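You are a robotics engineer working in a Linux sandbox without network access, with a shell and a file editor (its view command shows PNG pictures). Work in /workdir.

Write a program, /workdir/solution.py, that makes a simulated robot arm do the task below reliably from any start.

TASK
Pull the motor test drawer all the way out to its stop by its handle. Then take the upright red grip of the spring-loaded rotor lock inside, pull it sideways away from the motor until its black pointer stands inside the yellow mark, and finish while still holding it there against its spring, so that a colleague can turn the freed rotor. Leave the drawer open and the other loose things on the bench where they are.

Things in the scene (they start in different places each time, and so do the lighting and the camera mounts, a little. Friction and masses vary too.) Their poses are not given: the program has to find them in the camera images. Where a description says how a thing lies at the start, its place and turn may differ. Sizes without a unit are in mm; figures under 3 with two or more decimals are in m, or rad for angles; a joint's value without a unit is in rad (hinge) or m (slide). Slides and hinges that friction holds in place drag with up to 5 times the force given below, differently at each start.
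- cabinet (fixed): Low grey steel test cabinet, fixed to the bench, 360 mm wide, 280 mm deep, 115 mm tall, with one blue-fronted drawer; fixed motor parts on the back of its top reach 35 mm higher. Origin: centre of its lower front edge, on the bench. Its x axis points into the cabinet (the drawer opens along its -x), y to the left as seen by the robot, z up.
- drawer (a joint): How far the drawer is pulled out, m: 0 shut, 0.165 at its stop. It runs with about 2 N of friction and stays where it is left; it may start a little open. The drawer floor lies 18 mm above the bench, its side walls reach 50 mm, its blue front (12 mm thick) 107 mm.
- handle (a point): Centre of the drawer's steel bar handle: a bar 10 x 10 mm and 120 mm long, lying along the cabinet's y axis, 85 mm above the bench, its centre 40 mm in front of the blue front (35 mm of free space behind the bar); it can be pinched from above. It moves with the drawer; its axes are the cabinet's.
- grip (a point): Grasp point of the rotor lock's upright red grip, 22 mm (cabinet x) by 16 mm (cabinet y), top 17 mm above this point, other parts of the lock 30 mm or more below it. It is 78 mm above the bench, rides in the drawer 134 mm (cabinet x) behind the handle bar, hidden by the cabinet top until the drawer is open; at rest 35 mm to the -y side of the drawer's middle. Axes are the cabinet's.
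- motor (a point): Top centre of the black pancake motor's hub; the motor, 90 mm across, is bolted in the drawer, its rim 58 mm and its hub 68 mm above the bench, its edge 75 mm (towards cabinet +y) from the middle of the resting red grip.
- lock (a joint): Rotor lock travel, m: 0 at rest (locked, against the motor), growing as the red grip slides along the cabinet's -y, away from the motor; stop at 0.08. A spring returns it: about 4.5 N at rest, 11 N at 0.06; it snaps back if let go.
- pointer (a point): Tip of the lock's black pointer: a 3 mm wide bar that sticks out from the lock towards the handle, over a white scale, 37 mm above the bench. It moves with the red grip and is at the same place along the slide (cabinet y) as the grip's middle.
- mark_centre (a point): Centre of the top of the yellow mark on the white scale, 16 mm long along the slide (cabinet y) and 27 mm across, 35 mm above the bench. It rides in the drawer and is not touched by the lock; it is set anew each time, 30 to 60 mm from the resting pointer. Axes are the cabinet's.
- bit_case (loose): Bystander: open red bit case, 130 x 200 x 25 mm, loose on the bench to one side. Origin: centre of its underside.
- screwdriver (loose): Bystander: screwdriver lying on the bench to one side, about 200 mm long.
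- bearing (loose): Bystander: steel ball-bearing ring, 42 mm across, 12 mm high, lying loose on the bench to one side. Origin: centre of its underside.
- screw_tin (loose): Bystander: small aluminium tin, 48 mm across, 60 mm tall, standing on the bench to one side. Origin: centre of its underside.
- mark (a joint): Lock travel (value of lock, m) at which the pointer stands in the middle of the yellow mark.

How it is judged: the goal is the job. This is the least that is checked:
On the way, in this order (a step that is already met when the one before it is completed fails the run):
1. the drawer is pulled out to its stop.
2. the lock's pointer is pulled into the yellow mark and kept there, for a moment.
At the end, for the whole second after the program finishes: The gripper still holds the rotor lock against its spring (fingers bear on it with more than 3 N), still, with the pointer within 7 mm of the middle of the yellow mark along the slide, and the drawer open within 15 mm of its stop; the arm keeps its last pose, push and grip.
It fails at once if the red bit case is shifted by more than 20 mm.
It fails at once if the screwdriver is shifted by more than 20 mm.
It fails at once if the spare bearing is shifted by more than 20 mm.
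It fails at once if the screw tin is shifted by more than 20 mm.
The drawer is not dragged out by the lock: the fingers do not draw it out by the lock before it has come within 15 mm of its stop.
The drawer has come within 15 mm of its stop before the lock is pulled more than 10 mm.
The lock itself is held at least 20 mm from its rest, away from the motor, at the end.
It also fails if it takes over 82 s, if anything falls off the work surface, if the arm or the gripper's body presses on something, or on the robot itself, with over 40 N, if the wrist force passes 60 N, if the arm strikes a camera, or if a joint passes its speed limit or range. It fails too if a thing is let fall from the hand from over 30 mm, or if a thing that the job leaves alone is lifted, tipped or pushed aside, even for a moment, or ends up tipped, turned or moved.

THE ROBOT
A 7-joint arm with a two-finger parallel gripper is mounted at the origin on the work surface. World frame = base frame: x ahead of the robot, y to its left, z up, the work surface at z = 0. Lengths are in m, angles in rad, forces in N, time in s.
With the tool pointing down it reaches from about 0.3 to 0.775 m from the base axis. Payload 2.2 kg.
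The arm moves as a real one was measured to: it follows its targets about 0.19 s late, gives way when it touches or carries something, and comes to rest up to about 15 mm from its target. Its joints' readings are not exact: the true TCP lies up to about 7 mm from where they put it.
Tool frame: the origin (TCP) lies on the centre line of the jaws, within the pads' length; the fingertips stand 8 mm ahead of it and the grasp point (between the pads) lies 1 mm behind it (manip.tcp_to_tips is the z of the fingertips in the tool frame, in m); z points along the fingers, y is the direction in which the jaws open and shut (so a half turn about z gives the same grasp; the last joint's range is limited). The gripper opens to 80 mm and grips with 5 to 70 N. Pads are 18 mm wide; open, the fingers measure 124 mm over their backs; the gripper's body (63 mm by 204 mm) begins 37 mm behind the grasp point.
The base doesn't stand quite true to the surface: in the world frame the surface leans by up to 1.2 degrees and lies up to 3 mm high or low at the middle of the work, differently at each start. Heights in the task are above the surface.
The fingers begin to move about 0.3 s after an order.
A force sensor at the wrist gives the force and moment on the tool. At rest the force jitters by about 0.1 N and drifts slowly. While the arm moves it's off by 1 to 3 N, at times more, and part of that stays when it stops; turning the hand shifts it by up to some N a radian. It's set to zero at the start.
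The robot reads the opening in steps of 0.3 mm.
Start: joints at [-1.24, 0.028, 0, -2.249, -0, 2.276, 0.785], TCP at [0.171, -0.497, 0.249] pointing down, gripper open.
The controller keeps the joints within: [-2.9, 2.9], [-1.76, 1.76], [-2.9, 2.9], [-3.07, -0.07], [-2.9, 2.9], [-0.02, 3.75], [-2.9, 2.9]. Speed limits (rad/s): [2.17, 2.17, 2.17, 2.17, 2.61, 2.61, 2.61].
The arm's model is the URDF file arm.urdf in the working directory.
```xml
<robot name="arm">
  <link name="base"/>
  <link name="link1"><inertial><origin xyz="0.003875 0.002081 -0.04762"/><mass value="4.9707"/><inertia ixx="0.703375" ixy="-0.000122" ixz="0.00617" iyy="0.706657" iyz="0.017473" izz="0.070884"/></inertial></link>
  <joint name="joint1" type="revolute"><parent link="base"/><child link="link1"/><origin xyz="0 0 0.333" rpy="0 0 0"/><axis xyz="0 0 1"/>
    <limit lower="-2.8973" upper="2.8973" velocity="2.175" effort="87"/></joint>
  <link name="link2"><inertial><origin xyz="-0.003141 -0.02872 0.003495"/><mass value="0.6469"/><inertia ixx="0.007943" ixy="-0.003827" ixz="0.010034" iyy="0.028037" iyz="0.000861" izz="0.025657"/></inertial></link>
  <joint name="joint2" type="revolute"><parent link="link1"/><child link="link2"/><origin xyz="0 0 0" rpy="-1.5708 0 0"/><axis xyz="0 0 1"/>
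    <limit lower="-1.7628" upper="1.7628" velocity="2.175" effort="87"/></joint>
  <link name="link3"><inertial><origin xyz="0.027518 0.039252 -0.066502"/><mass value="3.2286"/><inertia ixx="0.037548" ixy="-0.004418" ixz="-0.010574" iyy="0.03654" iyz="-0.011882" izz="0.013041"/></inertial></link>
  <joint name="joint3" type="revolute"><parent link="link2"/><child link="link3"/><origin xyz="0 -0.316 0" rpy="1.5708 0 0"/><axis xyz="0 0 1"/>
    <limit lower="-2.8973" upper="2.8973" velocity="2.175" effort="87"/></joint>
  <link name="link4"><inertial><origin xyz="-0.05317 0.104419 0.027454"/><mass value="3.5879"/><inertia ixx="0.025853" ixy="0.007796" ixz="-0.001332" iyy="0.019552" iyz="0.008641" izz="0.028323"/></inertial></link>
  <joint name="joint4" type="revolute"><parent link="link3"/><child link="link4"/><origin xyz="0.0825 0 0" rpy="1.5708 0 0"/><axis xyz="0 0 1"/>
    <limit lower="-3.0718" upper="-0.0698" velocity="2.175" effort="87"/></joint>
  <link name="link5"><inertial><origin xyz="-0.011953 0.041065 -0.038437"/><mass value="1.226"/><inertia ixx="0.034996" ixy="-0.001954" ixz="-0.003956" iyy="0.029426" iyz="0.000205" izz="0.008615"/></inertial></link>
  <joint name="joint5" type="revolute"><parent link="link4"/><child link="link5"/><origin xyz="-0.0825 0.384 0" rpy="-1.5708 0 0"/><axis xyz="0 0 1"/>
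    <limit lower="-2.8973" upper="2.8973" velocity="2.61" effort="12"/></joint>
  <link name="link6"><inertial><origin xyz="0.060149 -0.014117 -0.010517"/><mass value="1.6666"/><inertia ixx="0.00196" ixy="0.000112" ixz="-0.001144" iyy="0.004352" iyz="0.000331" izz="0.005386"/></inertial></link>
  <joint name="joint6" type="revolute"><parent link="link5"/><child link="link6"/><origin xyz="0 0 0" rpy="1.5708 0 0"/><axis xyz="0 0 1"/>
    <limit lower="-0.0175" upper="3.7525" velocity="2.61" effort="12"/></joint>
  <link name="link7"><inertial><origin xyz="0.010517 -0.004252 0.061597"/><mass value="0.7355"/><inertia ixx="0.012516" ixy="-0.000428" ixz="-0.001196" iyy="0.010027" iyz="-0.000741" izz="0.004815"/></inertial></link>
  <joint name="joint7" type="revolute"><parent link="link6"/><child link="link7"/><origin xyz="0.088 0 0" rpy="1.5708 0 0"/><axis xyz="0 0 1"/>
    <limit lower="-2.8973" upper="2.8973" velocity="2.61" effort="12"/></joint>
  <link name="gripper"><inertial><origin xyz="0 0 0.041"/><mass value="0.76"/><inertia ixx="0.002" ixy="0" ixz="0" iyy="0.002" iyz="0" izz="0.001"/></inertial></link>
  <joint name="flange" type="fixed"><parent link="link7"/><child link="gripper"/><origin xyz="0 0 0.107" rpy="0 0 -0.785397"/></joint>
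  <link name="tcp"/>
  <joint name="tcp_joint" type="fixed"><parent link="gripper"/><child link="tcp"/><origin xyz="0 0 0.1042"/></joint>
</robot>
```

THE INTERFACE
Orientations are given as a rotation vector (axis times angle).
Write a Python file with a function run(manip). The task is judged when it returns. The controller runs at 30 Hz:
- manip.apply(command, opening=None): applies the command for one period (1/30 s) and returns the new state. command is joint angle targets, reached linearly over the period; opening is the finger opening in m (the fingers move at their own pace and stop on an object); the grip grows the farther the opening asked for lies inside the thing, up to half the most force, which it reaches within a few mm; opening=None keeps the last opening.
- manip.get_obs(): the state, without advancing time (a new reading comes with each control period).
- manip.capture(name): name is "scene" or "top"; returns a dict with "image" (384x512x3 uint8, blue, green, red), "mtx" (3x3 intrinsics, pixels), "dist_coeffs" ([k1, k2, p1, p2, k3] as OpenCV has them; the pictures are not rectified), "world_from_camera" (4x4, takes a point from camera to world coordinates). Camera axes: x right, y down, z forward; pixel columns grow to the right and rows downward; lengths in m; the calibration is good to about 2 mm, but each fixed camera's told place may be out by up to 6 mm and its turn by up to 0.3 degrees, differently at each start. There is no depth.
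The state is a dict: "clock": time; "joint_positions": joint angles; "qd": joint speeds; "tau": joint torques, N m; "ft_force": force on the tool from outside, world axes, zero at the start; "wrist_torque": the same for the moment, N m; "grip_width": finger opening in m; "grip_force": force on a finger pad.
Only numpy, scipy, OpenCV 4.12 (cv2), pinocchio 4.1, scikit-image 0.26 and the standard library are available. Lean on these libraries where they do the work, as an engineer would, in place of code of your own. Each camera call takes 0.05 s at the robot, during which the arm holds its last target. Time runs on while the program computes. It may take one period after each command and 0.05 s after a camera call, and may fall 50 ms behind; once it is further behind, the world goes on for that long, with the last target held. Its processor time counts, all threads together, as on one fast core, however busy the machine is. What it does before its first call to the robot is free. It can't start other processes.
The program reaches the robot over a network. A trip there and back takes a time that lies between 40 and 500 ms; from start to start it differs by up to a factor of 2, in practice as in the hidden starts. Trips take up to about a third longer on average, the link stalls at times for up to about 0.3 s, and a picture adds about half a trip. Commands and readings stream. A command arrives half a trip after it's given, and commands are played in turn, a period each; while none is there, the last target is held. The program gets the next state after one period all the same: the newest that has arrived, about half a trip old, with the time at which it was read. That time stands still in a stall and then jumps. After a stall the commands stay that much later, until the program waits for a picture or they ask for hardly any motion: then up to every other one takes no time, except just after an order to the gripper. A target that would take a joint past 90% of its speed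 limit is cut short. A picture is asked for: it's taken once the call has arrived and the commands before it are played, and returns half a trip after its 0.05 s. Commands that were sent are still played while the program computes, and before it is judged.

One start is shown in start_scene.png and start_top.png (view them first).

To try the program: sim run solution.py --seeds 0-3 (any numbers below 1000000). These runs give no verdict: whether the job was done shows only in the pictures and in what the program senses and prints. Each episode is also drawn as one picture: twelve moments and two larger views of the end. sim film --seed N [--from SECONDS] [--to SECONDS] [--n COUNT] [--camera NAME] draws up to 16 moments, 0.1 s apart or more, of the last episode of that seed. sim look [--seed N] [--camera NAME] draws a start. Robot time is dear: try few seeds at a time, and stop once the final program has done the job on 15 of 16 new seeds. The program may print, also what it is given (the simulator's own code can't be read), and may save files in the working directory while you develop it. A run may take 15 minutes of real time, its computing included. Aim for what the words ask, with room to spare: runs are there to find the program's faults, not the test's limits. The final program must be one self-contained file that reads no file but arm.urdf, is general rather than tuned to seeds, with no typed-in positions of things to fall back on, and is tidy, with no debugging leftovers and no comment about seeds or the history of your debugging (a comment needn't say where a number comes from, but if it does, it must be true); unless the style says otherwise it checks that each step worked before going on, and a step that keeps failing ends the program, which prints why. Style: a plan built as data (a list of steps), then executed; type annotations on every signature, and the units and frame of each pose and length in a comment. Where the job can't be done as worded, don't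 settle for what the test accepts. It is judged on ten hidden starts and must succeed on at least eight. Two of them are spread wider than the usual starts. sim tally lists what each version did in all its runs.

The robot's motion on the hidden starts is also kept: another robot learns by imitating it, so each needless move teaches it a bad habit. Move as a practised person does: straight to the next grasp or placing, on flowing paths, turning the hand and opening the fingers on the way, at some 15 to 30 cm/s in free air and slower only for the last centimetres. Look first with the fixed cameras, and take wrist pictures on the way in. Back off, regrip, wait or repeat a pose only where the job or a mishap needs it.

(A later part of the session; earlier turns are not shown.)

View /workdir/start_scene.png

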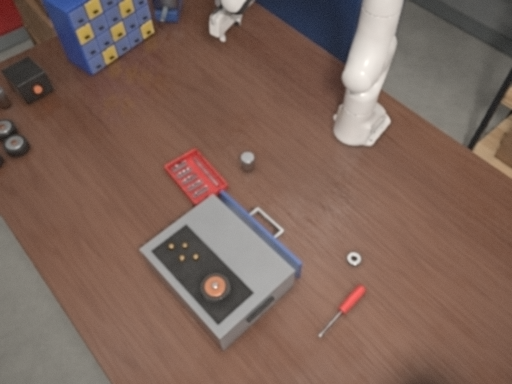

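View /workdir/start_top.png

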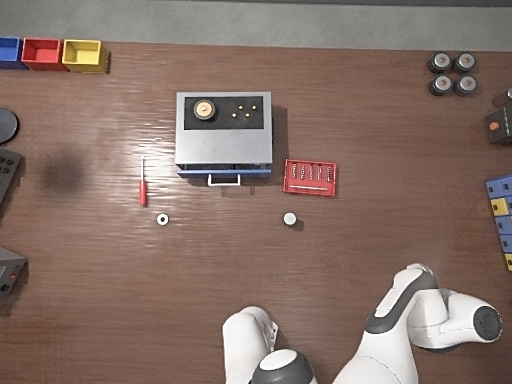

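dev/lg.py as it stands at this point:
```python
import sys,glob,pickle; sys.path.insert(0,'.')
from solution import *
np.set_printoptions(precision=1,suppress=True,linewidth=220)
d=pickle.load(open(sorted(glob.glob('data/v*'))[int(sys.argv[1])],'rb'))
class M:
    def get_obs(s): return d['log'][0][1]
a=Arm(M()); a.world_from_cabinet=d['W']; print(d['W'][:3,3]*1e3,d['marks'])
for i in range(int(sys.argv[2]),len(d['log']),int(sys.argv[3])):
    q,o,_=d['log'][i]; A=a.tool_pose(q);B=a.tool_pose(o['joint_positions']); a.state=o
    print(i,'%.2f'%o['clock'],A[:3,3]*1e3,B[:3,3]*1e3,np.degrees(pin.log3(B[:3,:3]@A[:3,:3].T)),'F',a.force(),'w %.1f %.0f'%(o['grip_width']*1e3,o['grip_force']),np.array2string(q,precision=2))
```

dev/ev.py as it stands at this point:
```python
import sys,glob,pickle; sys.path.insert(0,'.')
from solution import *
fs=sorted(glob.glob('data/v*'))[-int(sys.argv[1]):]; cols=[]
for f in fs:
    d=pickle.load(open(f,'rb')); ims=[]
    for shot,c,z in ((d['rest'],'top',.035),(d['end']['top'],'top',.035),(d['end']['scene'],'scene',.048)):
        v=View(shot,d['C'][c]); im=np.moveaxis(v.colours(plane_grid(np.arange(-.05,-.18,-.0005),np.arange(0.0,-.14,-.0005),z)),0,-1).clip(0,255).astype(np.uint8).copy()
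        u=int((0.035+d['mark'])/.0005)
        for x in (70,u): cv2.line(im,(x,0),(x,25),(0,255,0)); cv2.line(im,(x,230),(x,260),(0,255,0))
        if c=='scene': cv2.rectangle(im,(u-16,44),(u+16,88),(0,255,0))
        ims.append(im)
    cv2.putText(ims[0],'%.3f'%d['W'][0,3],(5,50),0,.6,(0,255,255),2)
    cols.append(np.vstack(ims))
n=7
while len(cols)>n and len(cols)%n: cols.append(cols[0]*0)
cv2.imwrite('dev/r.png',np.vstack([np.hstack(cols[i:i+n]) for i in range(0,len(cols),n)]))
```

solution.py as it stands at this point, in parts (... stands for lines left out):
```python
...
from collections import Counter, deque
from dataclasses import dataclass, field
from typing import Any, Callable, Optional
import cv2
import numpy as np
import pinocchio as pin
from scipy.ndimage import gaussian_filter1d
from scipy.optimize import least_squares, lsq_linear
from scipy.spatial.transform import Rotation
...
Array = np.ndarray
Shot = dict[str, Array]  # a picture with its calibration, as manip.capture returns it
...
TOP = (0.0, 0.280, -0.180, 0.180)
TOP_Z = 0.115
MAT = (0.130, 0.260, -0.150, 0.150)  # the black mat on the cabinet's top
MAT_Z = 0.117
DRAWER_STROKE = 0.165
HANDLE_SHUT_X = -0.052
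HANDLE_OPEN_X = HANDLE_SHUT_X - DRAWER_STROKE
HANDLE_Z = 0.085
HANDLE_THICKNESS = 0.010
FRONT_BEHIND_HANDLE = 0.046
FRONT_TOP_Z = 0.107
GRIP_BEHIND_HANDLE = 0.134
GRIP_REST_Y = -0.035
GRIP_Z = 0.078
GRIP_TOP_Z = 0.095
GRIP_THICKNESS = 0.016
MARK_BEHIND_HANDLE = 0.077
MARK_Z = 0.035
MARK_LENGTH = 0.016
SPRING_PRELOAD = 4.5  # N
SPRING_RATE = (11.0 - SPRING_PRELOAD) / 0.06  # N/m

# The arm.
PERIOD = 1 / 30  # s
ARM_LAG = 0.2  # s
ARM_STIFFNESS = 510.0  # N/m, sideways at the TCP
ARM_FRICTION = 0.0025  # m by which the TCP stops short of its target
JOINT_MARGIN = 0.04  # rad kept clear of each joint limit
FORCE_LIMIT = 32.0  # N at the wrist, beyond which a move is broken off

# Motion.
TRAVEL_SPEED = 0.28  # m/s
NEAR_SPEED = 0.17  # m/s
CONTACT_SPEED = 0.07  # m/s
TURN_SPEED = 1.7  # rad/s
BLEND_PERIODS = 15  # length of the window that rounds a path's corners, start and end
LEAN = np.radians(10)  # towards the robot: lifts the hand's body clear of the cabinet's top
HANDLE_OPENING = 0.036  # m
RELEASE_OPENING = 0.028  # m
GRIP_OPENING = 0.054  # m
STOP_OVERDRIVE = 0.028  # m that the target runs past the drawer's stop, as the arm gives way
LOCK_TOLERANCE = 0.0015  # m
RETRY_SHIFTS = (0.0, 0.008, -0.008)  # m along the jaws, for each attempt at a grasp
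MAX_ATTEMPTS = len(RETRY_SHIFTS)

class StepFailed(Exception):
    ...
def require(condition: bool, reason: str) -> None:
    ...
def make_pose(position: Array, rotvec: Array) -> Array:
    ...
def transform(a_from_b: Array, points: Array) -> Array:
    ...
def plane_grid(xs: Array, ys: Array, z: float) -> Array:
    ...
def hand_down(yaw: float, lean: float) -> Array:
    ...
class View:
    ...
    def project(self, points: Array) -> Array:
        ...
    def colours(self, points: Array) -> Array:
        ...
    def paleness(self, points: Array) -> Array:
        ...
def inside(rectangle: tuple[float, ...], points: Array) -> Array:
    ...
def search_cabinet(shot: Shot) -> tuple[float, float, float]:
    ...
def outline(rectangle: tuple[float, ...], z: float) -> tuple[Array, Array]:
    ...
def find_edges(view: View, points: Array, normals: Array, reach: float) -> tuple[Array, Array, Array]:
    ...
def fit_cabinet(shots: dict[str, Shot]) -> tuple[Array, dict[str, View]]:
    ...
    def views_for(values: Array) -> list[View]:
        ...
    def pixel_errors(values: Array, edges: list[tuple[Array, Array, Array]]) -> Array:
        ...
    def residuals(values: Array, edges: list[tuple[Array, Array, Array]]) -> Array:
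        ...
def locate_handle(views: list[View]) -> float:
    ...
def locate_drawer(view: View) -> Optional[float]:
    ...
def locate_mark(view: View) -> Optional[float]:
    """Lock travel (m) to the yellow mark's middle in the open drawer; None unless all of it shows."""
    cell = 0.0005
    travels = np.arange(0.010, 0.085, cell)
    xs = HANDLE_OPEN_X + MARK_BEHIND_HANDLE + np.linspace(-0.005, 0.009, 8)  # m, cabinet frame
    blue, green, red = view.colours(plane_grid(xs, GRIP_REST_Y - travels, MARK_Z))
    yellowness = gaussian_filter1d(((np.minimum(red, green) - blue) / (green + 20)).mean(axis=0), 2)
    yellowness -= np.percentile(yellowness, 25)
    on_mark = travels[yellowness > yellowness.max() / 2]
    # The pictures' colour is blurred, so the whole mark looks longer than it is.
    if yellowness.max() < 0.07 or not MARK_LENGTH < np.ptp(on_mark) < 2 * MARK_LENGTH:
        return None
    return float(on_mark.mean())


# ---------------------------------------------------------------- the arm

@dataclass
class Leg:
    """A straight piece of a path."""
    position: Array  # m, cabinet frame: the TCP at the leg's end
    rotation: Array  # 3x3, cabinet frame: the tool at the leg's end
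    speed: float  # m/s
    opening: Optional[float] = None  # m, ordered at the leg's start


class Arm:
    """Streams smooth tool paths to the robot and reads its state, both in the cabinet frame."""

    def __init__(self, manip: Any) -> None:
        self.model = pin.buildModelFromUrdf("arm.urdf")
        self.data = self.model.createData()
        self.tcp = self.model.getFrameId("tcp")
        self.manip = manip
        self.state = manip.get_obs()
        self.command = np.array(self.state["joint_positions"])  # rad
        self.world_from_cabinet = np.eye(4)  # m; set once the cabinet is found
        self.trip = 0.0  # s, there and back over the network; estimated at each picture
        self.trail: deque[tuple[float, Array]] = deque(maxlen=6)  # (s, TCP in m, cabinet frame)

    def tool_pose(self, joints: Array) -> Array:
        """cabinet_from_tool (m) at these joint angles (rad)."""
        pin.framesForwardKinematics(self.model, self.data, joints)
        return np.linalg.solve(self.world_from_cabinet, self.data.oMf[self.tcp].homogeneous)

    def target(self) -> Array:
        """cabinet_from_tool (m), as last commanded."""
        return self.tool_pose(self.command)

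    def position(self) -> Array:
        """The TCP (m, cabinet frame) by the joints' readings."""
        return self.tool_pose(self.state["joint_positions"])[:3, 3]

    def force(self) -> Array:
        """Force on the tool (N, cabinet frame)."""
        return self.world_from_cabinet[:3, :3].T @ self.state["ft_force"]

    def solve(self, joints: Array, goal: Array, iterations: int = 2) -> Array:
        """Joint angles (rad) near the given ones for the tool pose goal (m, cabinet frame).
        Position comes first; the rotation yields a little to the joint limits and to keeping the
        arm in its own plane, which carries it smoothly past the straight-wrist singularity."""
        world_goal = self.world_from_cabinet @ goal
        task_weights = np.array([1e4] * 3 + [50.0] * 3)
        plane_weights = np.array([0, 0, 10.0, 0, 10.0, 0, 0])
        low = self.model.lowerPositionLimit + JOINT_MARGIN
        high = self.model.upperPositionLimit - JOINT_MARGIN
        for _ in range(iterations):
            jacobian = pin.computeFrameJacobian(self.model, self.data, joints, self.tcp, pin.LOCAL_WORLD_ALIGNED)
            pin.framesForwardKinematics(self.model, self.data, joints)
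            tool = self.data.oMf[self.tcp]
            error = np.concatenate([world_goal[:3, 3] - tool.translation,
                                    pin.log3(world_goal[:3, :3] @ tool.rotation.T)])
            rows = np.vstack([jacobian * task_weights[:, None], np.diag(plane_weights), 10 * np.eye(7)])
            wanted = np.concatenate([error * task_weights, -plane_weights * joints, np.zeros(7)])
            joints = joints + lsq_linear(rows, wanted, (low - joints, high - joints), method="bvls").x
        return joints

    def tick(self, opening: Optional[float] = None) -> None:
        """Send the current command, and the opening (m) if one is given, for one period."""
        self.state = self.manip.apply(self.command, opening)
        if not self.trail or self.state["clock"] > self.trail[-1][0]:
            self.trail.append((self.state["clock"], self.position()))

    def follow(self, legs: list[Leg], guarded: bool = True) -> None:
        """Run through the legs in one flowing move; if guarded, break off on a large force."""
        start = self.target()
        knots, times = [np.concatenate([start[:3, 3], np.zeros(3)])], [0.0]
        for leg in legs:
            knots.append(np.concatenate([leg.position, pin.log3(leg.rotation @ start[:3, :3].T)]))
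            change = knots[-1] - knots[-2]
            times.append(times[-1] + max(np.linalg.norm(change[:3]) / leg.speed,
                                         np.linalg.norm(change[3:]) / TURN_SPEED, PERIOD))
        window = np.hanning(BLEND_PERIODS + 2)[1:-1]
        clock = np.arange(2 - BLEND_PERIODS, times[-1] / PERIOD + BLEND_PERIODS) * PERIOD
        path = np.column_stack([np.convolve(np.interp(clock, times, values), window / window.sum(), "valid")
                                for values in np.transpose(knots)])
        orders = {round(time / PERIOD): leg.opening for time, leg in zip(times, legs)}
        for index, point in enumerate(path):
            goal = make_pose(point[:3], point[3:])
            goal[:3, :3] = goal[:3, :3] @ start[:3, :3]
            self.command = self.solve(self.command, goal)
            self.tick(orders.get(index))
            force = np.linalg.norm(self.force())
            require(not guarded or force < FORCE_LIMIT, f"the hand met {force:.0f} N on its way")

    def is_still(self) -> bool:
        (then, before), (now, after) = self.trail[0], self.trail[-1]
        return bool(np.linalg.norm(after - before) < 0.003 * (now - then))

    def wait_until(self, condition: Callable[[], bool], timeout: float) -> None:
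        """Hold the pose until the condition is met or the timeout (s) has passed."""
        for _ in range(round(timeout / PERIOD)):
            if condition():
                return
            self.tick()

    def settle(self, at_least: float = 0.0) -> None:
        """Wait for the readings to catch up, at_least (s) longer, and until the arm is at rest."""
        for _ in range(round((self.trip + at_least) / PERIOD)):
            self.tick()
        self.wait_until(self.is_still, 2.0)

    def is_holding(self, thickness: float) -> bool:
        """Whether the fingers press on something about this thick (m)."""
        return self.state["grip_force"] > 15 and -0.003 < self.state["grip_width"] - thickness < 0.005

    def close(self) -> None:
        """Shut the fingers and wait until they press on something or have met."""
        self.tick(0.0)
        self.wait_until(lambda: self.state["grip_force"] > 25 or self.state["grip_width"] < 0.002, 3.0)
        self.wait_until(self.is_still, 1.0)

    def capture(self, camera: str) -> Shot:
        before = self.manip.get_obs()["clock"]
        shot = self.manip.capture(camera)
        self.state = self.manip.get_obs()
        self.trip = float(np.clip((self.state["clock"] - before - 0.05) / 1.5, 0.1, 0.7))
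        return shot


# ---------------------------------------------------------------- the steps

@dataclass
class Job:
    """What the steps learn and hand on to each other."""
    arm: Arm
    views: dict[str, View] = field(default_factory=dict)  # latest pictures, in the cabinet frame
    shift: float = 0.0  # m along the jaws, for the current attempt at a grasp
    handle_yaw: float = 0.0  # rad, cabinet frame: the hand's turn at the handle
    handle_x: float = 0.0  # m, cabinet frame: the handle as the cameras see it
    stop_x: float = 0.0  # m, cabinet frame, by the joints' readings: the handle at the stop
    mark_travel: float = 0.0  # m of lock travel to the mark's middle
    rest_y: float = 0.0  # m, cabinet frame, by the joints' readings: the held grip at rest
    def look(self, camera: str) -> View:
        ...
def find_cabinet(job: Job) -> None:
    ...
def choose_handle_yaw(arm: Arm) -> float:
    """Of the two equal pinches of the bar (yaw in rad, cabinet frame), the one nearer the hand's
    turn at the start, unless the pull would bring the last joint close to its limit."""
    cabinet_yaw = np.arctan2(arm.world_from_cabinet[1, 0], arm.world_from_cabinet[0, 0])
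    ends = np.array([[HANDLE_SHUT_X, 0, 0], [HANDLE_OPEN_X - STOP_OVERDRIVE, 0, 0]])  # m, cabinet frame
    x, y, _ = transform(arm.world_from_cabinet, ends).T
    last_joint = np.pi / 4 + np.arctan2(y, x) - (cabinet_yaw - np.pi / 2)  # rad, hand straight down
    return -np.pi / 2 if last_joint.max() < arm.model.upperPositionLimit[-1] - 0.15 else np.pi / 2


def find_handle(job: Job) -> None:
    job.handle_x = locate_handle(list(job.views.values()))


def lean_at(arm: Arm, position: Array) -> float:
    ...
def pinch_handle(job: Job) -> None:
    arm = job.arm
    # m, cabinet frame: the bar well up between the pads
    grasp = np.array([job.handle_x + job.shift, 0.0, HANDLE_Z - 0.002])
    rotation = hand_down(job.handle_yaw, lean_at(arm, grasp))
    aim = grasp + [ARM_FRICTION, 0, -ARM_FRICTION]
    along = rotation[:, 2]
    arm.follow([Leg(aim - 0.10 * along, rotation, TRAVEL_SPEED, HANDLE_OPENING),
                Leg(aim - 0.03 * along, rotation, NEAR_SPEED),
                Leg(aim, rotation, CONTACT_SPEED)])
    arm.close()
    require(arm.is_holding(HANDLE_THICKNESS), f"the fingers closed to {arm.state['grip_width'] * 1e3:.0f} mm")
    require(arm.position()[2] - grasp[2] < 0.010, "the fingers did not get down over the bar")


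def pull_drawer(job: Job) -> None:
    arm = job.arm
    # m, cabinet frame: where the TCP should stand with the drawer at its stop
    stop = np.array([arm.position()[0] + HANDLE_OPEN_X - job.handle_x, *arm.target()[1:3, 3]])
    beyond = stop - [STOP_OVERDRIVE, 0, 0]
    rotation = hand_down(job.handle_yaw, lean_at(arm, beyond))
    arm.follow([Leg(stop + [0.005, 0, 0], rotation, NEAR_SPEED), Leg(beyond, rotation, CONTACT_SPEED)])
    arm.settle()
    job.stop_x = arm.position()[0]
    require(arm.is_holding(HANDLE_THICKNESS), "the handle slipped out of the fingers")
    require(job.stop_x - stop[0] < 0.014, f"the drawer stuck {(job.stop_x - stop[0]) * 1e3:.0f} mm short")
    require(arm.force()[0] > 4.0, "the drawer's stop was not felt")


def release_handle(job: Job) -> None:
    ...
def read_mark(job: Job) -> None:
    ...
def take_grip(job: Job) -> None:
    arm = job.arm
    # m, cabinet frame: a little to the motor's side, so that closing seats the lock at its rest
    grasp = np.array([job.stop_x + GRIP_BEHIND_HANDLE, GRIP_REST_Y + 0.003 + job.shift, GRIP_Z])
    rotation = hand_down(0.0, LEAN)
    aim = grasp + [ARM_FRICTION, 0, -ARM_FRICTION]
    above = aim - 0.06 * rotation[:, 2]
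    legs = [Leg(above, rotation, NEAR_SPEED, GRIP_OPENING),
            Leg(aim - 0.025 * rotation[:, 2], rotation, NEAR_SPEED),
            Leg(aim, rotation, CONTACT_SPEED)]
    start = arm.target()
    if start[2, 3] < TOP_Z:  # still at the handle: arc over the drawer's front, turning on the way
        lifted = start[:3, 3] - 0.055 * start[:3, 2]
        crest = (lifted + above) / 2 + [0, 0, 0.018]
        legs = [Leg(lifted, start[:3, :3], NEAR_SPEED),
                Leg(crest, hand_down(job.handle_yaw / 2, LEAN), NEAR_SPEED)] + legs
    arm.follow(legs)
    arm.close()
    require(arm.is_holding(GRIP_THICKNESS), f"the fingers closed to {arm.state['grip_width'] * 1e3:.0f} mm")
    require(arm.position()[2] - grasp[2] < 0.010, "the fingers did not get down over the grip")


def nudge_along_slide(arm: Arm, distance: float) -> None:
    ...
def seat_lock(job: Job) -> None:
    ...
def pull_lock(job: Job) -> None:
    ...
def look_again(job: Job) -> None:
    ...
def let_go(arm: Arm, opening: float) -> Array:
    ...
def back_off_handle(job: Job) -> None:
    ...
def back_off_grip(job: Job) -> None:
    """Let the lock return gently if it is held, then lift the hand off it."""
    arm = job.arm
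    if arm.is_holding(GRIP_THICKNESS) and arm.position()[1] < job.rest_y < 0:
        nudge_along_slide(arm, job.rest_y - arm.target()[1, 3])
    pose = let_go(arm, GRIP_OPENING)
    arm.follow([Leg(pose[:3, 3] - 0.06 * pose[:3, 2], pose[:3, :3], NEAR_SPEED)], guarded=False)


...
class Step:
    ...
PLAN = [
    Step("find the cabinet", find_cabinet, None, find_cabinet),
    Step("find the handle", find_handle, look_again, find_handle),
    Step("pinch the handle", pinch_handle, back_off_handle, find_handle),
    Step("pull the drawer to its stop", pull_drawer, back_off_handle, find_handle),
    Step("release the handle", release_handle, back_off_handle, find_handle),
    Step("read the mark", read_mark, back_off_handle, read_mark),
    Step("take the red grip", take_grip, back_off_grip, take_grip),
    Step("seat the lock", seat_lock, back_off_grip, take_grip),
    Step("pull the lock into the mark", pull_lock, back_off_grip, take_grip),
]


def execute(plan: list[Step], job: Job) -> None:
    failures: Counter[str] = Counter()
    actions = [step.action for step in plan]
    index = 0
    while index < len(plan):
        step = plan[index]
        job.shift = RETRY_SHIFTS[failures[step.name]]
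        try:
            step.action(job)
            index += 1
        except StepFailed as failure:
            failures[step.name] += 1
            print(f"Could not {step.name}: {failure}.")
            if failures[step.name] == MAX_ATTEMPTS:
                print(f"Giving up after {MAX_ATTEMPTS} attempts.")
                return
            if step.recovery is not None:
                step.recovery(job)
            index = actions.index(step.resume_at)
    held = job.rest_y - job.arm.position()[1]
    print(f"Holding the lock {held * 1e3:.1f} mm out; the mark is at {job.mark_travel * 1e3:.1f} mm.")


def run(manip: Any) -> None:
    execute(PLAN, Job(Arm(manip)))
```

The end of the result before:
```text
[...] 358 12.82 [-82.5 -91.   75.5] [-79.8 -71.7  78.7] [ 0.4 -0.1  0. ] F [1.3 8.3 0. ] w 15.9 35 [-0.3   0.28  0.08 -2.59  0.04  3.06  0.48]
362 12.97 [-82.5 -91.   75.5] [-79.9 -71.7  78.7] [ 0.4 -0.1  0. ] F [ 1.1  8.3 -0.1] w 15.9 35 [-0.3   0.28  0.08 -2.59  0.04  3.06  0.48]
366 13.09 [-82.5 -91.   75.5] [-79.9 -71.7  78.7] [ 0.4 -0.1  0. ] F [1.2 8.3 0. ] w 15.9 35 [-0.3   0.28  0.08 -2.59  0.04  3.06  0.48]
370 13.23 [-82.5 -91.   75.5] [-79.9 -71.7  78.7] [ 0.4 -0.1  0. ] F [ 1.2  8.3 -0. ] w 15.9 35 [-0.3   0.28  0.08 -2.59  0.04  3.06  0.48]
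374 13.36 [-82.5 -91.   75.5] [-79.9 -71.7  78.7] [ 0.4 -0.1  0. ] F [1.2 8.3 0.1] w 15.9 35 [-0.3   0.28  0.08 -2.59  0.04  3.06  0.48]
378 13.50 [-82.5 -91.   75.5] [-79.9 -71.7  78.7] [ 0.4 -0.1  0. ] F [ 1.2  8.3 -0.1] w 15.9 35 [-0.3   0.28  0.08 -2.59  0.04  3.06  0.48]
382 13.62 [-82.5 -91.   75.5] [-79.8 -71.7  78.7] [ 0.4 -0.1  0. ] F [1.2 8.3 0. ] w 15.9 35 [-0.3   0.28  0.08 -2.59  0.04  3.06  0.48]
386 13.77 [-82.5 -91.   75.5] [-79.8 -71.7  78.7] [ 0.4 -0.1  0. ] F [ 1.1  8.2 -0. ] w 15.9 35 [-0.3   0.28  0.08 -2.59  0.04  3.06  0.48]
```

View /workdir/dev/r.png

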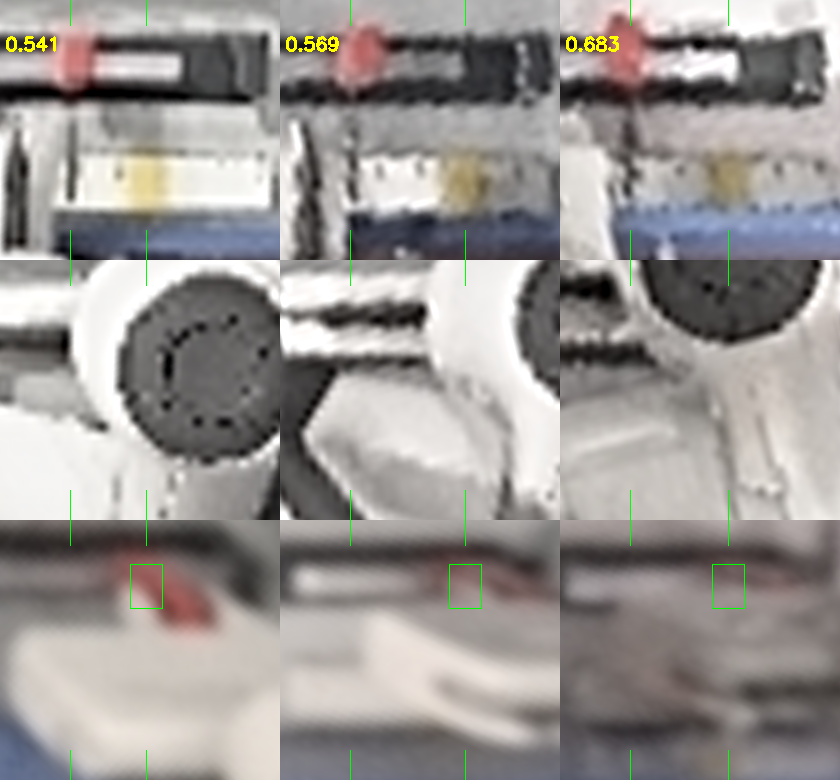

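```bash
cd /workdir; python3 dev/lg.py -2 116 2 | head -46 | cut -c1-120; sed -i "s/'scene',.048/'scene',.036/; s/np.arange(-.05,-.18,-.0005)/np.arange(-.05,-.18,-.0005)/" dev/ev.py; python3 dev/ev.py 3
```

View /workdir/dev/r.png

View /workdir/pics/film_16_4.png

```text
[ 568.8 -132.5   -3.4] [('find the cabinet', 0), ('find the handle', 0), ('pinch the handle', 122), ('pull the drawer to
116 4.50 [-70.5   0.   80.5] [-71.    1.4  84.4] [0.2 0.5 0.5] F [-1.3  0.4  4. ] w 10.4 35 [-0.25  0.34  0.02 -2.46  0.
118 4.56 [-70.5   0.   80.5] [-70.9   1.4  84.4] [0.2 0.5 0.5] F [ 0.6 -0.3  1.1] w 10.4 35 [-0.25  0.34  0.02 -2.46  0.
120 4.62 [-70.5   0.   80.5] [-70.9   1.4  84.4] [0.2 0.5 0.5] F [ 0.6 -0.2  1. ] w 10.4 35 [-0.25  0.34  0.02 -2.46  0.
122 4.69 [-70.5   0.   80.5] [-70.9   1.4  84.4] [0.3 0.5 0.5] F [ 0.7 -0.2  1.1] w 10.4 35 [-0.24  0.34  0.01 -2.46  0.
124 4.77 [-71.    0.   80.5] [-70.9   1.4  84.4] [0.3 0.5 0.5] F [ 0.6 -0.1  0.8] w 10.4 35 [-0.24  0.34  0.01 -2.46  0.
126 4.83 [-72.9   0.   80.5] [-70.9   1.4  84.4] [0.3 0.4 0.5] F [ 0.8 -0.2  0.9] w 10.4 35 [-0.24  0.34  0.01 -2.47  0.
128 4.89 [-77.2   0.   80.5] [-70.9   1.4  84.4] [0.3 0.4 0.5] F [ 0.7 -0.3  0.8] w 10.4 35 [-0.24  0.33  0.01 -2.48  0.
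130 4.96 [-84.2   0.   80.5] [-70.9   1.4  84.4] [0.3 0.2 0.5] F [ 0.6 -0.4  0.7] w 10.4 35 [-0.24  0.32  0.01 -2.5   0.
132 5.03 [-93.7   0.   80.5] [-70.9   1.5  84.4] [0.3 0.  0.5] F [ 0.7 -0.7  0.9] w 10.4 35 [-0.24  0.3   0.01 -2.53  0.
134 5.10 [-104.5    0.    80.5] [-70.9   1.5  84.4] [ 0.3 -0.2  0.5] F [ 0.7 -0.6  0.8] w 10.4 35 [-0.24  0.28  0.01 -2.
136 5.14 [-115.8    0.    80.5] [-71.    1.5  84.4] [ 0.3 -0.4  0.5] F [ 1.4 -0.6  0.8] w 10.4 35 [-0.24  0.26  0.01 -2.
138 5.22 [-127.2    0.    80.5] [-71.1   1.5  84.3] [ 0.3 -0.6  0.5] F [ 4.9 -0.3  0.2] w 10.4 35 [-0.24  0.24  0.02 -2.
140 5.29 [-138.5    0.    80.5] [-71.5   1.4  84.2] [ 0.3 -1.   0.4] F [5.6 1.4 3.4] w 10.4 35 [-0.24  0.22  0.02 -2.66 
142 5.37 [-149.8    0.    80.5] [-73.7   1.4  84.2] [ 0.3 -1.5  0.5] F [6.8 2.  4. ] w 10.4 35 [-0.24  0.2   0.02 -2.7  
144 5.41 [-161.2    0.    80.5] [-76.4   1.4  84.1] [ 0.3 -1.8  0.5] F [6.4 2.3 4.7] w 10.4 35 [-0.24  0.18  0.02 -2.73 
146 5.47 [-172.5    0.    80.5] [-82.9   1.5  84.1] [ 0.3 -2.   0.5] F [7.4 1.3 4.9] w 10.4 35 [-0.24  0.16  0.02 -2.76 
148 5.57 [-183.7    0.    80.5] [-95.3   1.6  84. ] [ 0.3 -2.1  0.5] F [5.7 2.4 5.7] w 10.4 35 [-0.24  0.14  0.02 -2.8  
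150 5.61 [-194.2    0.    80.5] [-101.9    1.6   84. ] [ 0.3 -2.1  0.5] F [5.9 2.4 6. ] w 10.4 35 [-0.24  0.12  0.02 -2.
152 5.70 [-203.5    0.    80.5] [-117.4    1.7   84. ] [ 0.3 -2.   0.5] F [6.7 2.1 5.4] w 10.4 35 [-0.24  0.11  0.02 -2.
154 5.76 [-211.1    0.    80.5] [-127.7    1.8   83.9] [ 0.3 -1.9  0.5] F [7.2 1.3 6. ] w 10.4 35 [-0.24  0.1   0.02 -2.
156 5.82 [-217.3    0.    80.5] [-138.     1.8   83.9] [ 0.3 -1.7  0.5] F [6.2 2.3 4.5] w 10.4 35 [-0.23  0.08  0.01 -2.
158 5.89 [-222.5    0.    80.5] [-151.1    1.9   83.8] [ 0.3 -1.5  0.5] F [6.8 1.2 5.6] w 10.4 35 [-0.23  0.08  0.01 -2.
160 5.97 [-227.2    0.    80.5] [-163.7    2.    83.8] [ 0.3 -1.3  0.5] F [4.2 2.9 5.2] w 10.4 35 [-0.23  0.07  0.01 -2.
162 6.03 [-231.8    0.    80.5] [-173.     2.    83.7] [ 0.3 -1.1  0.5] F [4.8 2.8 5.7] w 10.4 35 [-0.23  0.06  0.01 -2.
164 6.10 [-235.9    0.    80.5] [-183.8    2.1   83.7] [ 0.2 -0.9  0.5] F [4.2 2.6 4.3] w 10.4 35 [-0.23  0.05  0.01 -2.
166 6.16 [-239.2    0.    80.5] [-191.2    2.1   83.7] [ 0.2 -0.8  0.5] F [4.6 3.  4.4] w 10.4 35 [-0.23  0.05  0.01 -2.
168 6.23 [-241.4    0.    80.5] [-199.2    2.2   83.7] [ 0.2 -0.7  0.5] F [4.4 2.4 4.1] w 10.4 35 [-0.23  0.04  0.01 -2.
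170 6.29 [-242.5    0.    80.5] [-204.5    2.2   83.7] [ 0.2 -0.6  0.5] F [4.9 2.5 3.9] w 10.4 35 [-0.23  0.04  0.01 -2.
172 6.37 [-242.9    0.    80.5] [-210.3    2.3   83.6] [ 0.2 -0.6  0.5] F [4.3 3.6 3.8] w 10.4 35 [-0.23  0.04  0.01 -2.
174 6.42 [-242.9    0.    80.5] [-214.3    2.3   83.6] [ 0.2 -0.6  0.5] F [4.8 2.4 3.7] w 10.4 35 [-0.23  0.04  0.01 -2.
176 6.49 [-242.9    0.    80.5] [-214.9    2.3   83.6] [ 0.1 -0.9  0.5] F [6.6 2.2 7. ] w 10.4 35 [-0.23  0.04  0.01 -2.
178 6.57 [-242.9    0.    80.5] [-214.9    2.3   83.7] [ 0.1 -1.   0.5] F [13.8  1.9 -5.4] w 10.4 35 [-0.23  0.04  0.01 
180 6.62 [-242.9    0.    80.5] [-214.9    2.3   83.7] [ 0.1 -1.   0.5] F [14.7  1.7 -7.2] w 10.4 35 [-0.23  0.04  0.01 
182 6.69 [-242.7    0.    80.5] [-214.9    2.3   83.7] [ 0.2 -1.   0.5] F [14.5  1.8 -7.1] w 10.4 35 [-0.22  0.04  0.   
184 6.77 [-241.1    0.    80.5] [-214.9    2.3   83.7] [ 0.2 -1.   0.5] F [14.6  1.9 -7.2] w 10.4 35 [-0.22  0.04  0.   
186 6.83 [-237.2    0.    80.5] [-214.9    2.3   83.7] [ 0.2 -1.   0.5] F [14.4  1.8 -7. ] w 10.4 35 [-0.22  0.05  0.   
188 6.88 [-231.6    0.    80.5] [-214.9    2.4   83.7] [ 0.2 -1.   0.5] F [14.6  1.8 -7.2] w 10.4 35 [-0.22  0.06  0.   
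190 6.97 [-225.6    0.    80.5] [-214.9    2.4   83.7] [ 0.2 -1.   0.5] F [14.3  1.7 -7. ] w 10.4 35 [-0.22  0.07  0.   
192 7.03 [-221.     0.    80.5] [-214.9    2.4   83.7] [ 0.2 -1.   0.5] F [13.9  1.8 -6.7] w 10.4 35 [-0.22  0.08  0.   
194 7.08 [-218.5    0.    80.5] [-214.9    2.4   83.7] [ 0.2 -1.   0.5] F [13.7  1.9 -6.5] w 10.4 35 [-0.22  0.08  0.   
196 7.16 [-217.9    0.    80.5] [-215.     2.3   83.7] [ 0.2 -1.   0.5] F [1.7 0.2 1.1] w 12.1 0 [-0.22  0.08  0.   -2.9
198 7.54 [-217.9    0.    80.5] [-218.3    0.1   82.1] [ 0.1 -0.7  0.2] F [-0.  -0.1 -0. ] w 28.0 0 [-0.22  0.08  0.   -
200 7.61 [-217.9    0.    81. ] [-218.2    0.1   82.2] [ 0.1 -0.7  0.2] F [ 0.1 -0.1  0.4] w 28.0 0 [-0.22  0.08  0.   -
202 7.69 [-218.2    0.    82.9] [-218.1    0.1   82.2] [ 0.1 -0.7  0.2] F [-0.2 -0.2  0.1] w 28.0 0 [-0.22  0.07  0.   -
204 7.74 [-218.7    0.1   87.1] [-218.1    0.1   82.2] [ 0.1 -0.7  0.2] F [-0.1 -0.2  0. ] w 28.0 0 [-0.22  0.05  0.   -
Traceback (most recent call last):
  File "/workdir/dev/lg.py", line 10, in <module>
    print(i,'%.2f'%o['clock'],A[:3,3]*1e3,B[:3,3]*1e3,np.degrees(pin.log3(B[:3,:3]@A[:3,:3].T)),'F',a.force(),'w %.1f %.0f'%(o['grip_width']*1e3,o['grip_force']),np.array2string(q,precision=2))
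    ~~~~~^^^^^^^^^^^^^^^^^^^^^^^^^^^^^^^^^^^^^^^^^^^^^^^^^^^^^^^^^^^^^^^^^^^^^^^^^^^^^^^^^^^^^^^^^^^^^^^^^^^^^^^^^^^^^^^^^^^^^^^^^^^^^^^^^^^^^^^^^^^^^^^^^^^^^^^^^^^^^^^^^^^^^^^^^^^^^^^^^^^^^^^^
BrokenPipeError: [Errno 32] Broken pipe
```

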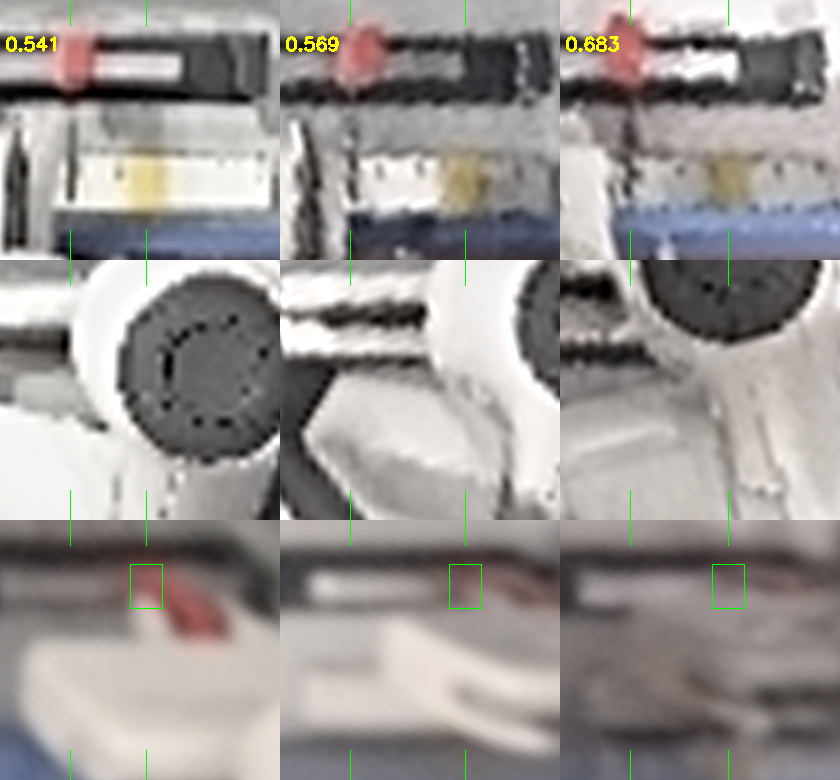

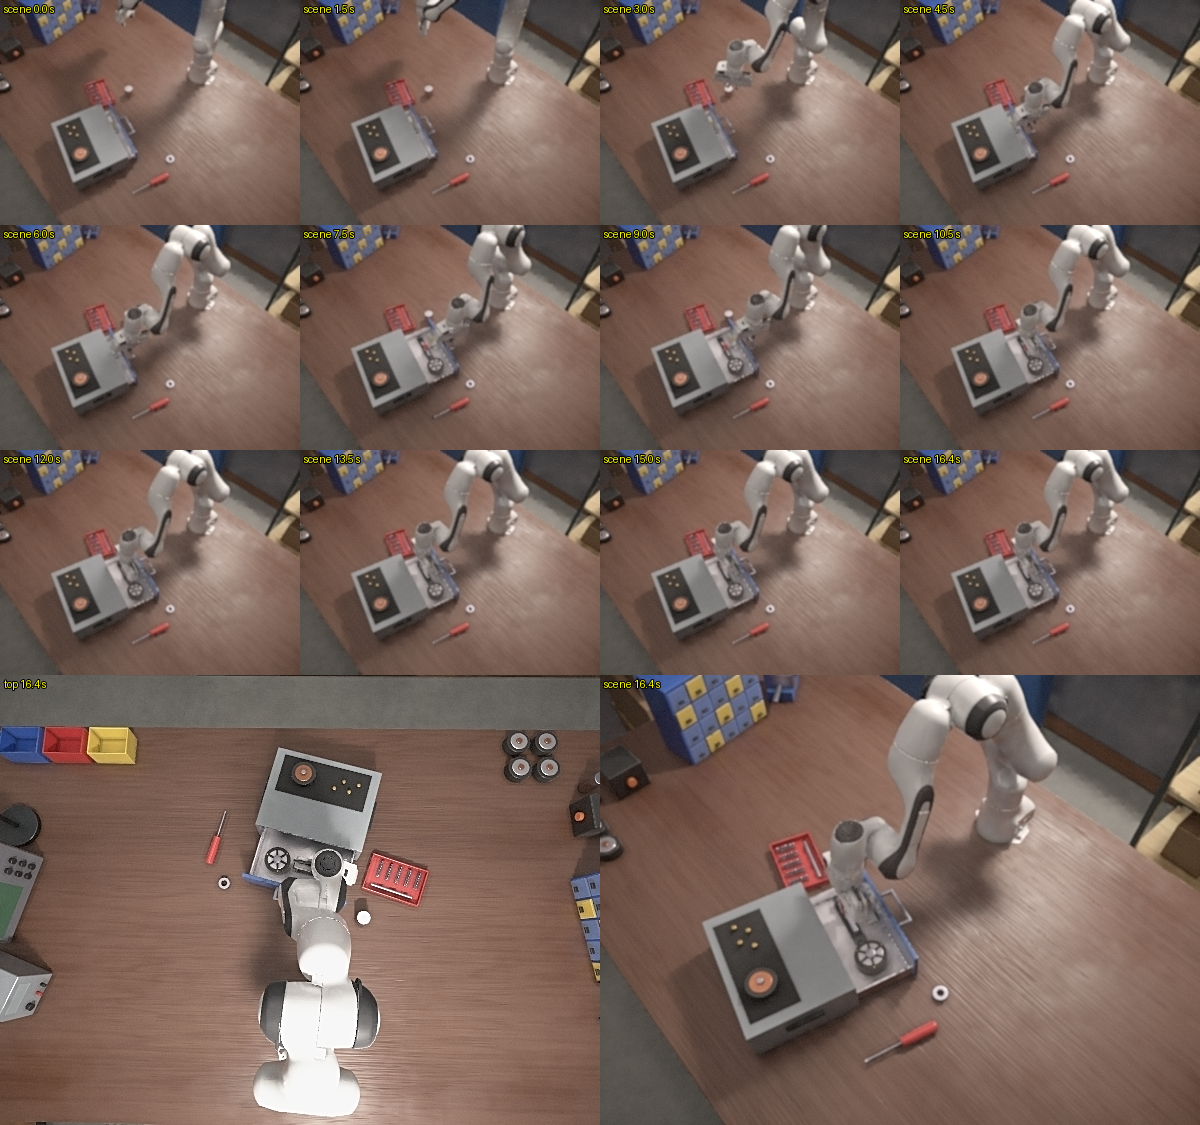

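```bash
cd /workdir; python3 - <<'E'
s=open('solution.py').read()
def rep(a,b):
    global s
    assert s.count(a)==1,(a,s.count(a)); s=s.replace(a,b)
rep("FORCE_LIMIT = 32.0","FORCE_LIMIT = 36.0")
rep("CONTACT_SPEED = 0.07  # m/s\n","CONTACT_SPEED = 0.07  # m/s\nSTOP_SPEED = 0.055  # m/s, onto the drawer's stop\n")
rep("HANDLE_OPENING = 0.036  # m\n","HANDLE_PINCH_Y = 0.010  # m, cabinet frame: keeps the hand out of the top camera's view of the mark\nHANDLE_OPENING = 0.036  # m\n")
rep("job.handle_x + job.shift, 0.0, HANDLE_Z","job.handle_x + job.shift, HANDLE_PINCH_Y, HANDLE_Z")
rep("Leg(stop + [0.005, 0, 0], rotation, NEAR_SPEED), Leg(beyond, rotation, CONTACT_SPEED)","Leg(stop + [0.012, 0, 0], rotation, NEAR_SPEED), Leg(beyond, rotation, STOP_SPEED)")
rep("stop[0] < 0.014","stop[0] < 0.018")
rep('''        self.trip = 0.0''','''        self.force_zero = np.zeros(3)  # N, world: the sensor's reading just before the last grasp
        self.trip = 0.0''')
rep('''.T @ self.state["ft_force"]''','''.T @ (self.state["ft_force"] - self.force_zero)''')
rep('''        """Shut the fingers and wait until they press on something or have met."""
        self.tick(0.0)
''','''        """Shut the fingers and wait until they press on something or have met. The force sensor is
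        zeroed as they set off, when the arm has stopped and nothing is touched yet."""
        free_width = self.state["grip_width"] - 0.004  # m
        for _ in range(round(2.0 / PERIOD)):
            if self.state["grip_width"] < free_width:
                break
            self.force_zero = np.array(self.state["ft_force"])
            self.tick(0.0)
''')
rep("    rest_y: float = 0.0  # m","    rest_y: Optional[float] = None  # m")
rep("    if arm.is_holding(GRIP_THICKNESS) and arm.position()[1] < job.rest_y < 0:\n","    if arm.is_holding(GRIP_THICKNESS) and job.rest_y is not None:\n")
i=s.index("def execute(")
s=s[:i]+'''def execute(plan: list[Step], job: Job) -> None:
    """Run the steps in turn, recovering from failures; raises StepFailed if one keeps failing."""
    failures: Counter[str] = Counter()
    actions = [step.action for step in plan]
    index = 0
    while index < len(plan):
        step = plan[index]
        job.shift = RETRY_SHIFTS[failures[step.name]]
        try:
            step.action(job)
            index += 1
        except StepFailed as failure:
            failures[step.name] += 1
            print(f"Could not {step.name}: {failure}.")
            require(failures[step.name] < MAX_ATTEMPTS, f"'{step.name}' failed {MAX_ATTEMPTS} times")
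            if step.recovery is not None:
                step.recovery(job)
            index = actions.index(step.resume_at)


def run(manip: Any) -> None:
    job = Job(Arm(manip))
    try:
        execute(PLAN, job)
    except StepFailed as failure:
        print(f"Giving up: {failure}.")
        return
    held = job.rest_y - job.arm.position()[1]  # m along the slide
    print(f"Holding the lock {held * 1e3:.1f} mm out; the mark is at {job.mark_travel * 1e3:.1f} mm.")
'''
open('solution.py','w').write(s)
w=open('dev/wrap.py').read()
w=w.replace("    rest=job","    print('held %.1f mark %.1f'%((job.rest_y-job.arm.position()[1])*1e3,job.mark_travel*1e3))\n    rest=job")
open('dev/wrap.py','w').write(w)
# pointer-uncovering variant
v=s.replace("rotation = hand_down(0.0, LEAN)","rotation = hand_down(0.0, -0.42); SW[0]=1")
v=v.replace("above = aim - 0.06 *","above = aim - 0.08 *")
v=v.replace("-plane_weights * joints, np","-plane_weights * (joints-np.array([0,0,-1.0*SW[1],0,0,0,0])), np").replace("        world_goal = self","        SW[1]=min(SW[0],SW[1]+0.02)\n        world_goal = self").replace("0, 0, 10.0, 0, 10.0, 0, 0","0, 0, 10.0, 0, 10.0*(1-SW[1]), 0, 0")
open('dev/peek.py','w').write(v+"\nSW=[0,0]\n"+w)
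# fault injection
f=s.replace("return -np.pi / 2 if last_joint","return np.pi / 2 if last_joint")
f=f.replace("job.handle_x = locate_handle(list(job.views.values()))","job.handle_x = locate_handle(list(job.views.values())) + FH.pop(0)")
f=f.replace("GRIP_REST_Y + 0.003 + job.shift","GRIP_REST_Y + FG.pop(0)")
open('dev/fault.py','w').write(f+"\nFH=[-0.021,0,0,0,0,0];FG=[-0.025,-0.008,0,0,0]\n"+w)
E
sim run dev/peek.py --seeds 1; sim run dev/peek.py --seeds 7;  sim run dev/fault.py --seeds 5; python3 dev/ev.py 3
```

View /workdir/dev/r.png

```text
seed 1: ran (17.32 s, 0.09 s of it while the program computed)
  peaks (forces smoothed over 0.04 s; joint_speed as a share of its limit): {'wrist_N': 19.83, 'joint_speed': 0.78}
  printed:
    find the cabinet             t=0.5 [-593.1 -567.5  252.2] [-593.1 -567.5  252.2] F [-0.   0.   0.2] w 80.6 trip 0.13
    find the handle              t=0.5 [-593.1 -567.5  252.2] [-593.1 -567.5  252.2] F [-0.   0.   0.2] w 80.6 trip 0.13
    pinch the handle             t=5.6 [-61.5  10.   80.5] [-59.2   8.6  84.9] F [ 0.  -0.2  1.4] w 10.4 trip 0.13
    pull the drawer to its stop  t=7.9 [-240.2   10.    80.5] [-213.1   10.1   84.8] F [14.   1.  -4.5] w 10.7 trip 0.13
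    release the handle           t=8.7 [-216.1   10.    80.5] [-217.     9.4   82.6] F [-0.  -0.1 -0.3] w 28.0 trip 0.16
    read the mark                t=8.7 [-216.1   10.    80.5] [-217.     9.4   82.6] F [-0.  -0.1 -0.3] w 28.0 trip 0.16
    take the red grip            t=12.4 [-76.6 -32.   75.5] [-75.6 -44.1  80.1] F [-1.1 -5.6  1.5] w 15.9 trip 0.16
    seat the lock                t=12.4 [-76.6 -32.   75.5] [-75.6 -44.1  80.1] F [-1.1 -5.6  1.5] w 15.9 trip 0.16
    pull the lock into the mark  t=14.4 [ -78.6 -109.3   75.5] [-75.9 -87.7  80.4] F [0.2 9.1 0.8] w 15.9 trip 0.16
    held 43.6 mark 44.5
    cab [ 0.588  0.209 -0.005] [ 0.3  0.7 15.4] hx -0.064 drawer 0.16599999999999998 after1s [-75.9 -87.7  80.4]
seed 1 drawn, picture: /workdir/pics/film_17_1.png
1 run
seed 7: ran (17.9 s, 0.08 s of it while the program computed)
  peaks (forces smoothed over 0.04 s; joint_speed as a share of its limit): {'wrist_N': 20.05, 'joint_speed': 0.78}
  printed:
    find the cabinet             t=0.5 [-357.8 -520.8  258.2] [-357.8 -520.8  258.2] F [-0.1  0.1  0.1] w 80.6 trip 0.17
    find the handle              t=0.5 [-357.8 -520.8  258.2] [-357.8 -520.8  258.2] F [-0.1  0.1  0.1] w 80.6 trip 0.17
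    pinch the handle             t=5.1 [-56.   10.   80.5] [-56.    9.4  85.2] F [-0.3 -0.2  2.3] w 10.4 trip 0.17
    pull the drawer to its stop  t=7.3 [-242.5   10.    80.5] [-209.6   11.2   84.2] F [18.   1.6 -8.7] w 10.7 trip 0.17
    release the handle           t=8.2 [-212.6   10.    80.5] [-213.1   10.1   82.3] F [ 0.1 -0.4 -0.3] w 28.0 trip 0.17
    read the mark                t=8.2 [-212.6   10.    80.5] [-213.1   10.1   82.3] F [ 0.1 -0.4 -0.3] w 28.0 trip 0.17
    take the red grip            t=12.0 [-73.1 -32.   75.5] [-71.6 -36.8  79.8] F [-0.4 -2.8  0.6] w 15.9 trip 0.17
    seat the lock                t=12.0 [-73.1 -32.   75.5] [-71.6 -36.8  79.8] F [-0.4 -2.8  0.6] w 15.9 trip 0.17
    pull the lock into the mark  t=14.9 [ -74.6 -110.2   75.5] [-71.9 -83.8  79.5] F [-0.5  9.7  1. ] w 15.9 trip 0.17
    held 47.0 mark 48.3
    cab [ 0.611 -0.039 -0.001] [ 0.5 -0.3 -9.4] hx -0.0585 drawer 0.16599999999999998 after1s [-71.9 -83.8  79.5]
seed 7 drawn, picture: /workdir/pics/film_18_7.png
1 run
seed 5: ran (29.4 s, 0.1 s of it while the program computed)
  peaks (forces smoothed over 0.04 s; joint_speed as a share of its limit): {'wrist_N': 24.15, 'joint_speed': 0.56}
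  printed:
    find the cabinet             t=0.5 [-317.6 -601.   256.6] [-317.6 -601.   256.6] F [0.1 0.1 0. ] w 80.6 trip 0.16
    find the handle              t=0.5 [-317.6 -601.   256.6] [-317.6 -601.   256.6] F [0.1 0.1 0. ] w 80.6 trip 0.16
    pinch the handle             t=5.3 [-81.5  10.   80.5] [-68.7   7.8  99.5] F [ 2.2 -1.2  4.4] w 0.3 trip 0.16
    Could not pinch the handle: the fingers closed to 0 mm.
    find the handle              t=9.9 [ -83.8 -183.7  208.2] [ -77.1 -185.4  205.6] F [-1.6  0.7 -2.9] w 28.0 trip 0.16
    pinch the handle             t=12.9 [-47.   10.   80.5] [-49.8   8.7  83.7] F [-1.5 -0.2  0.9] w 10.4 trip 0.16
    pull the drawer to its stop  t=15.2 [-237.3   10.    80.5] [-213.6   10.3   82.7] F [11.9 -0.7 -5.4] w 10.4 trip 0.16
    release the handle           t=16.2 [-216.6   10.    80.5] [-216.4   11.4   81.7] F [-0.  -0.3 -0. ] w 28.0 trip 0.21
    read the mark                t=16.2 [-216.6   10.    80.5] [-216.4   11.4   81.7] F [-0.  -0.3 -0. ] w 28.0 trip 0.21
    take the red grip            t=18.3 [-77.2 -60.   76.2] [-85.7 -60.4 104.9] F [-20.5  -1.7  43.8] w 54.0 trip 0.21
    Could not take the red grip: the hand met 48 N on its way.
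    take the red grip            t=23.3 [-77.1 -43.   75.5] [-78.9 -35.9  78.8] F [ 0.2  4.5 -1. ] w 15.6 trip 0.21
    seat the lock                t=24.3 [-77.1 -29.8  75.5] [-78.9 -34.6  78.8] F [-0.1 -1.5  0.1] w 15.6 trip 0.21
    pull the lock into the mark  t=26.4 [ -81.9 -112.6   75.5] [-77.7 -90.1  78.4] F [-2.4 10.1  4.5] w 15.6 trip 0.21
    held 55.5 mark 55.0
    cab [ 0.563  0.061 -0.001] [ 0.7  0.2 -7.4] hx -0.0575 drawer 0.16599999999999998 after1s [-77.7 -90.1  78.4]
seed 5 drawn, picture: /workdir/pics/film_19_5.png
1 run
```

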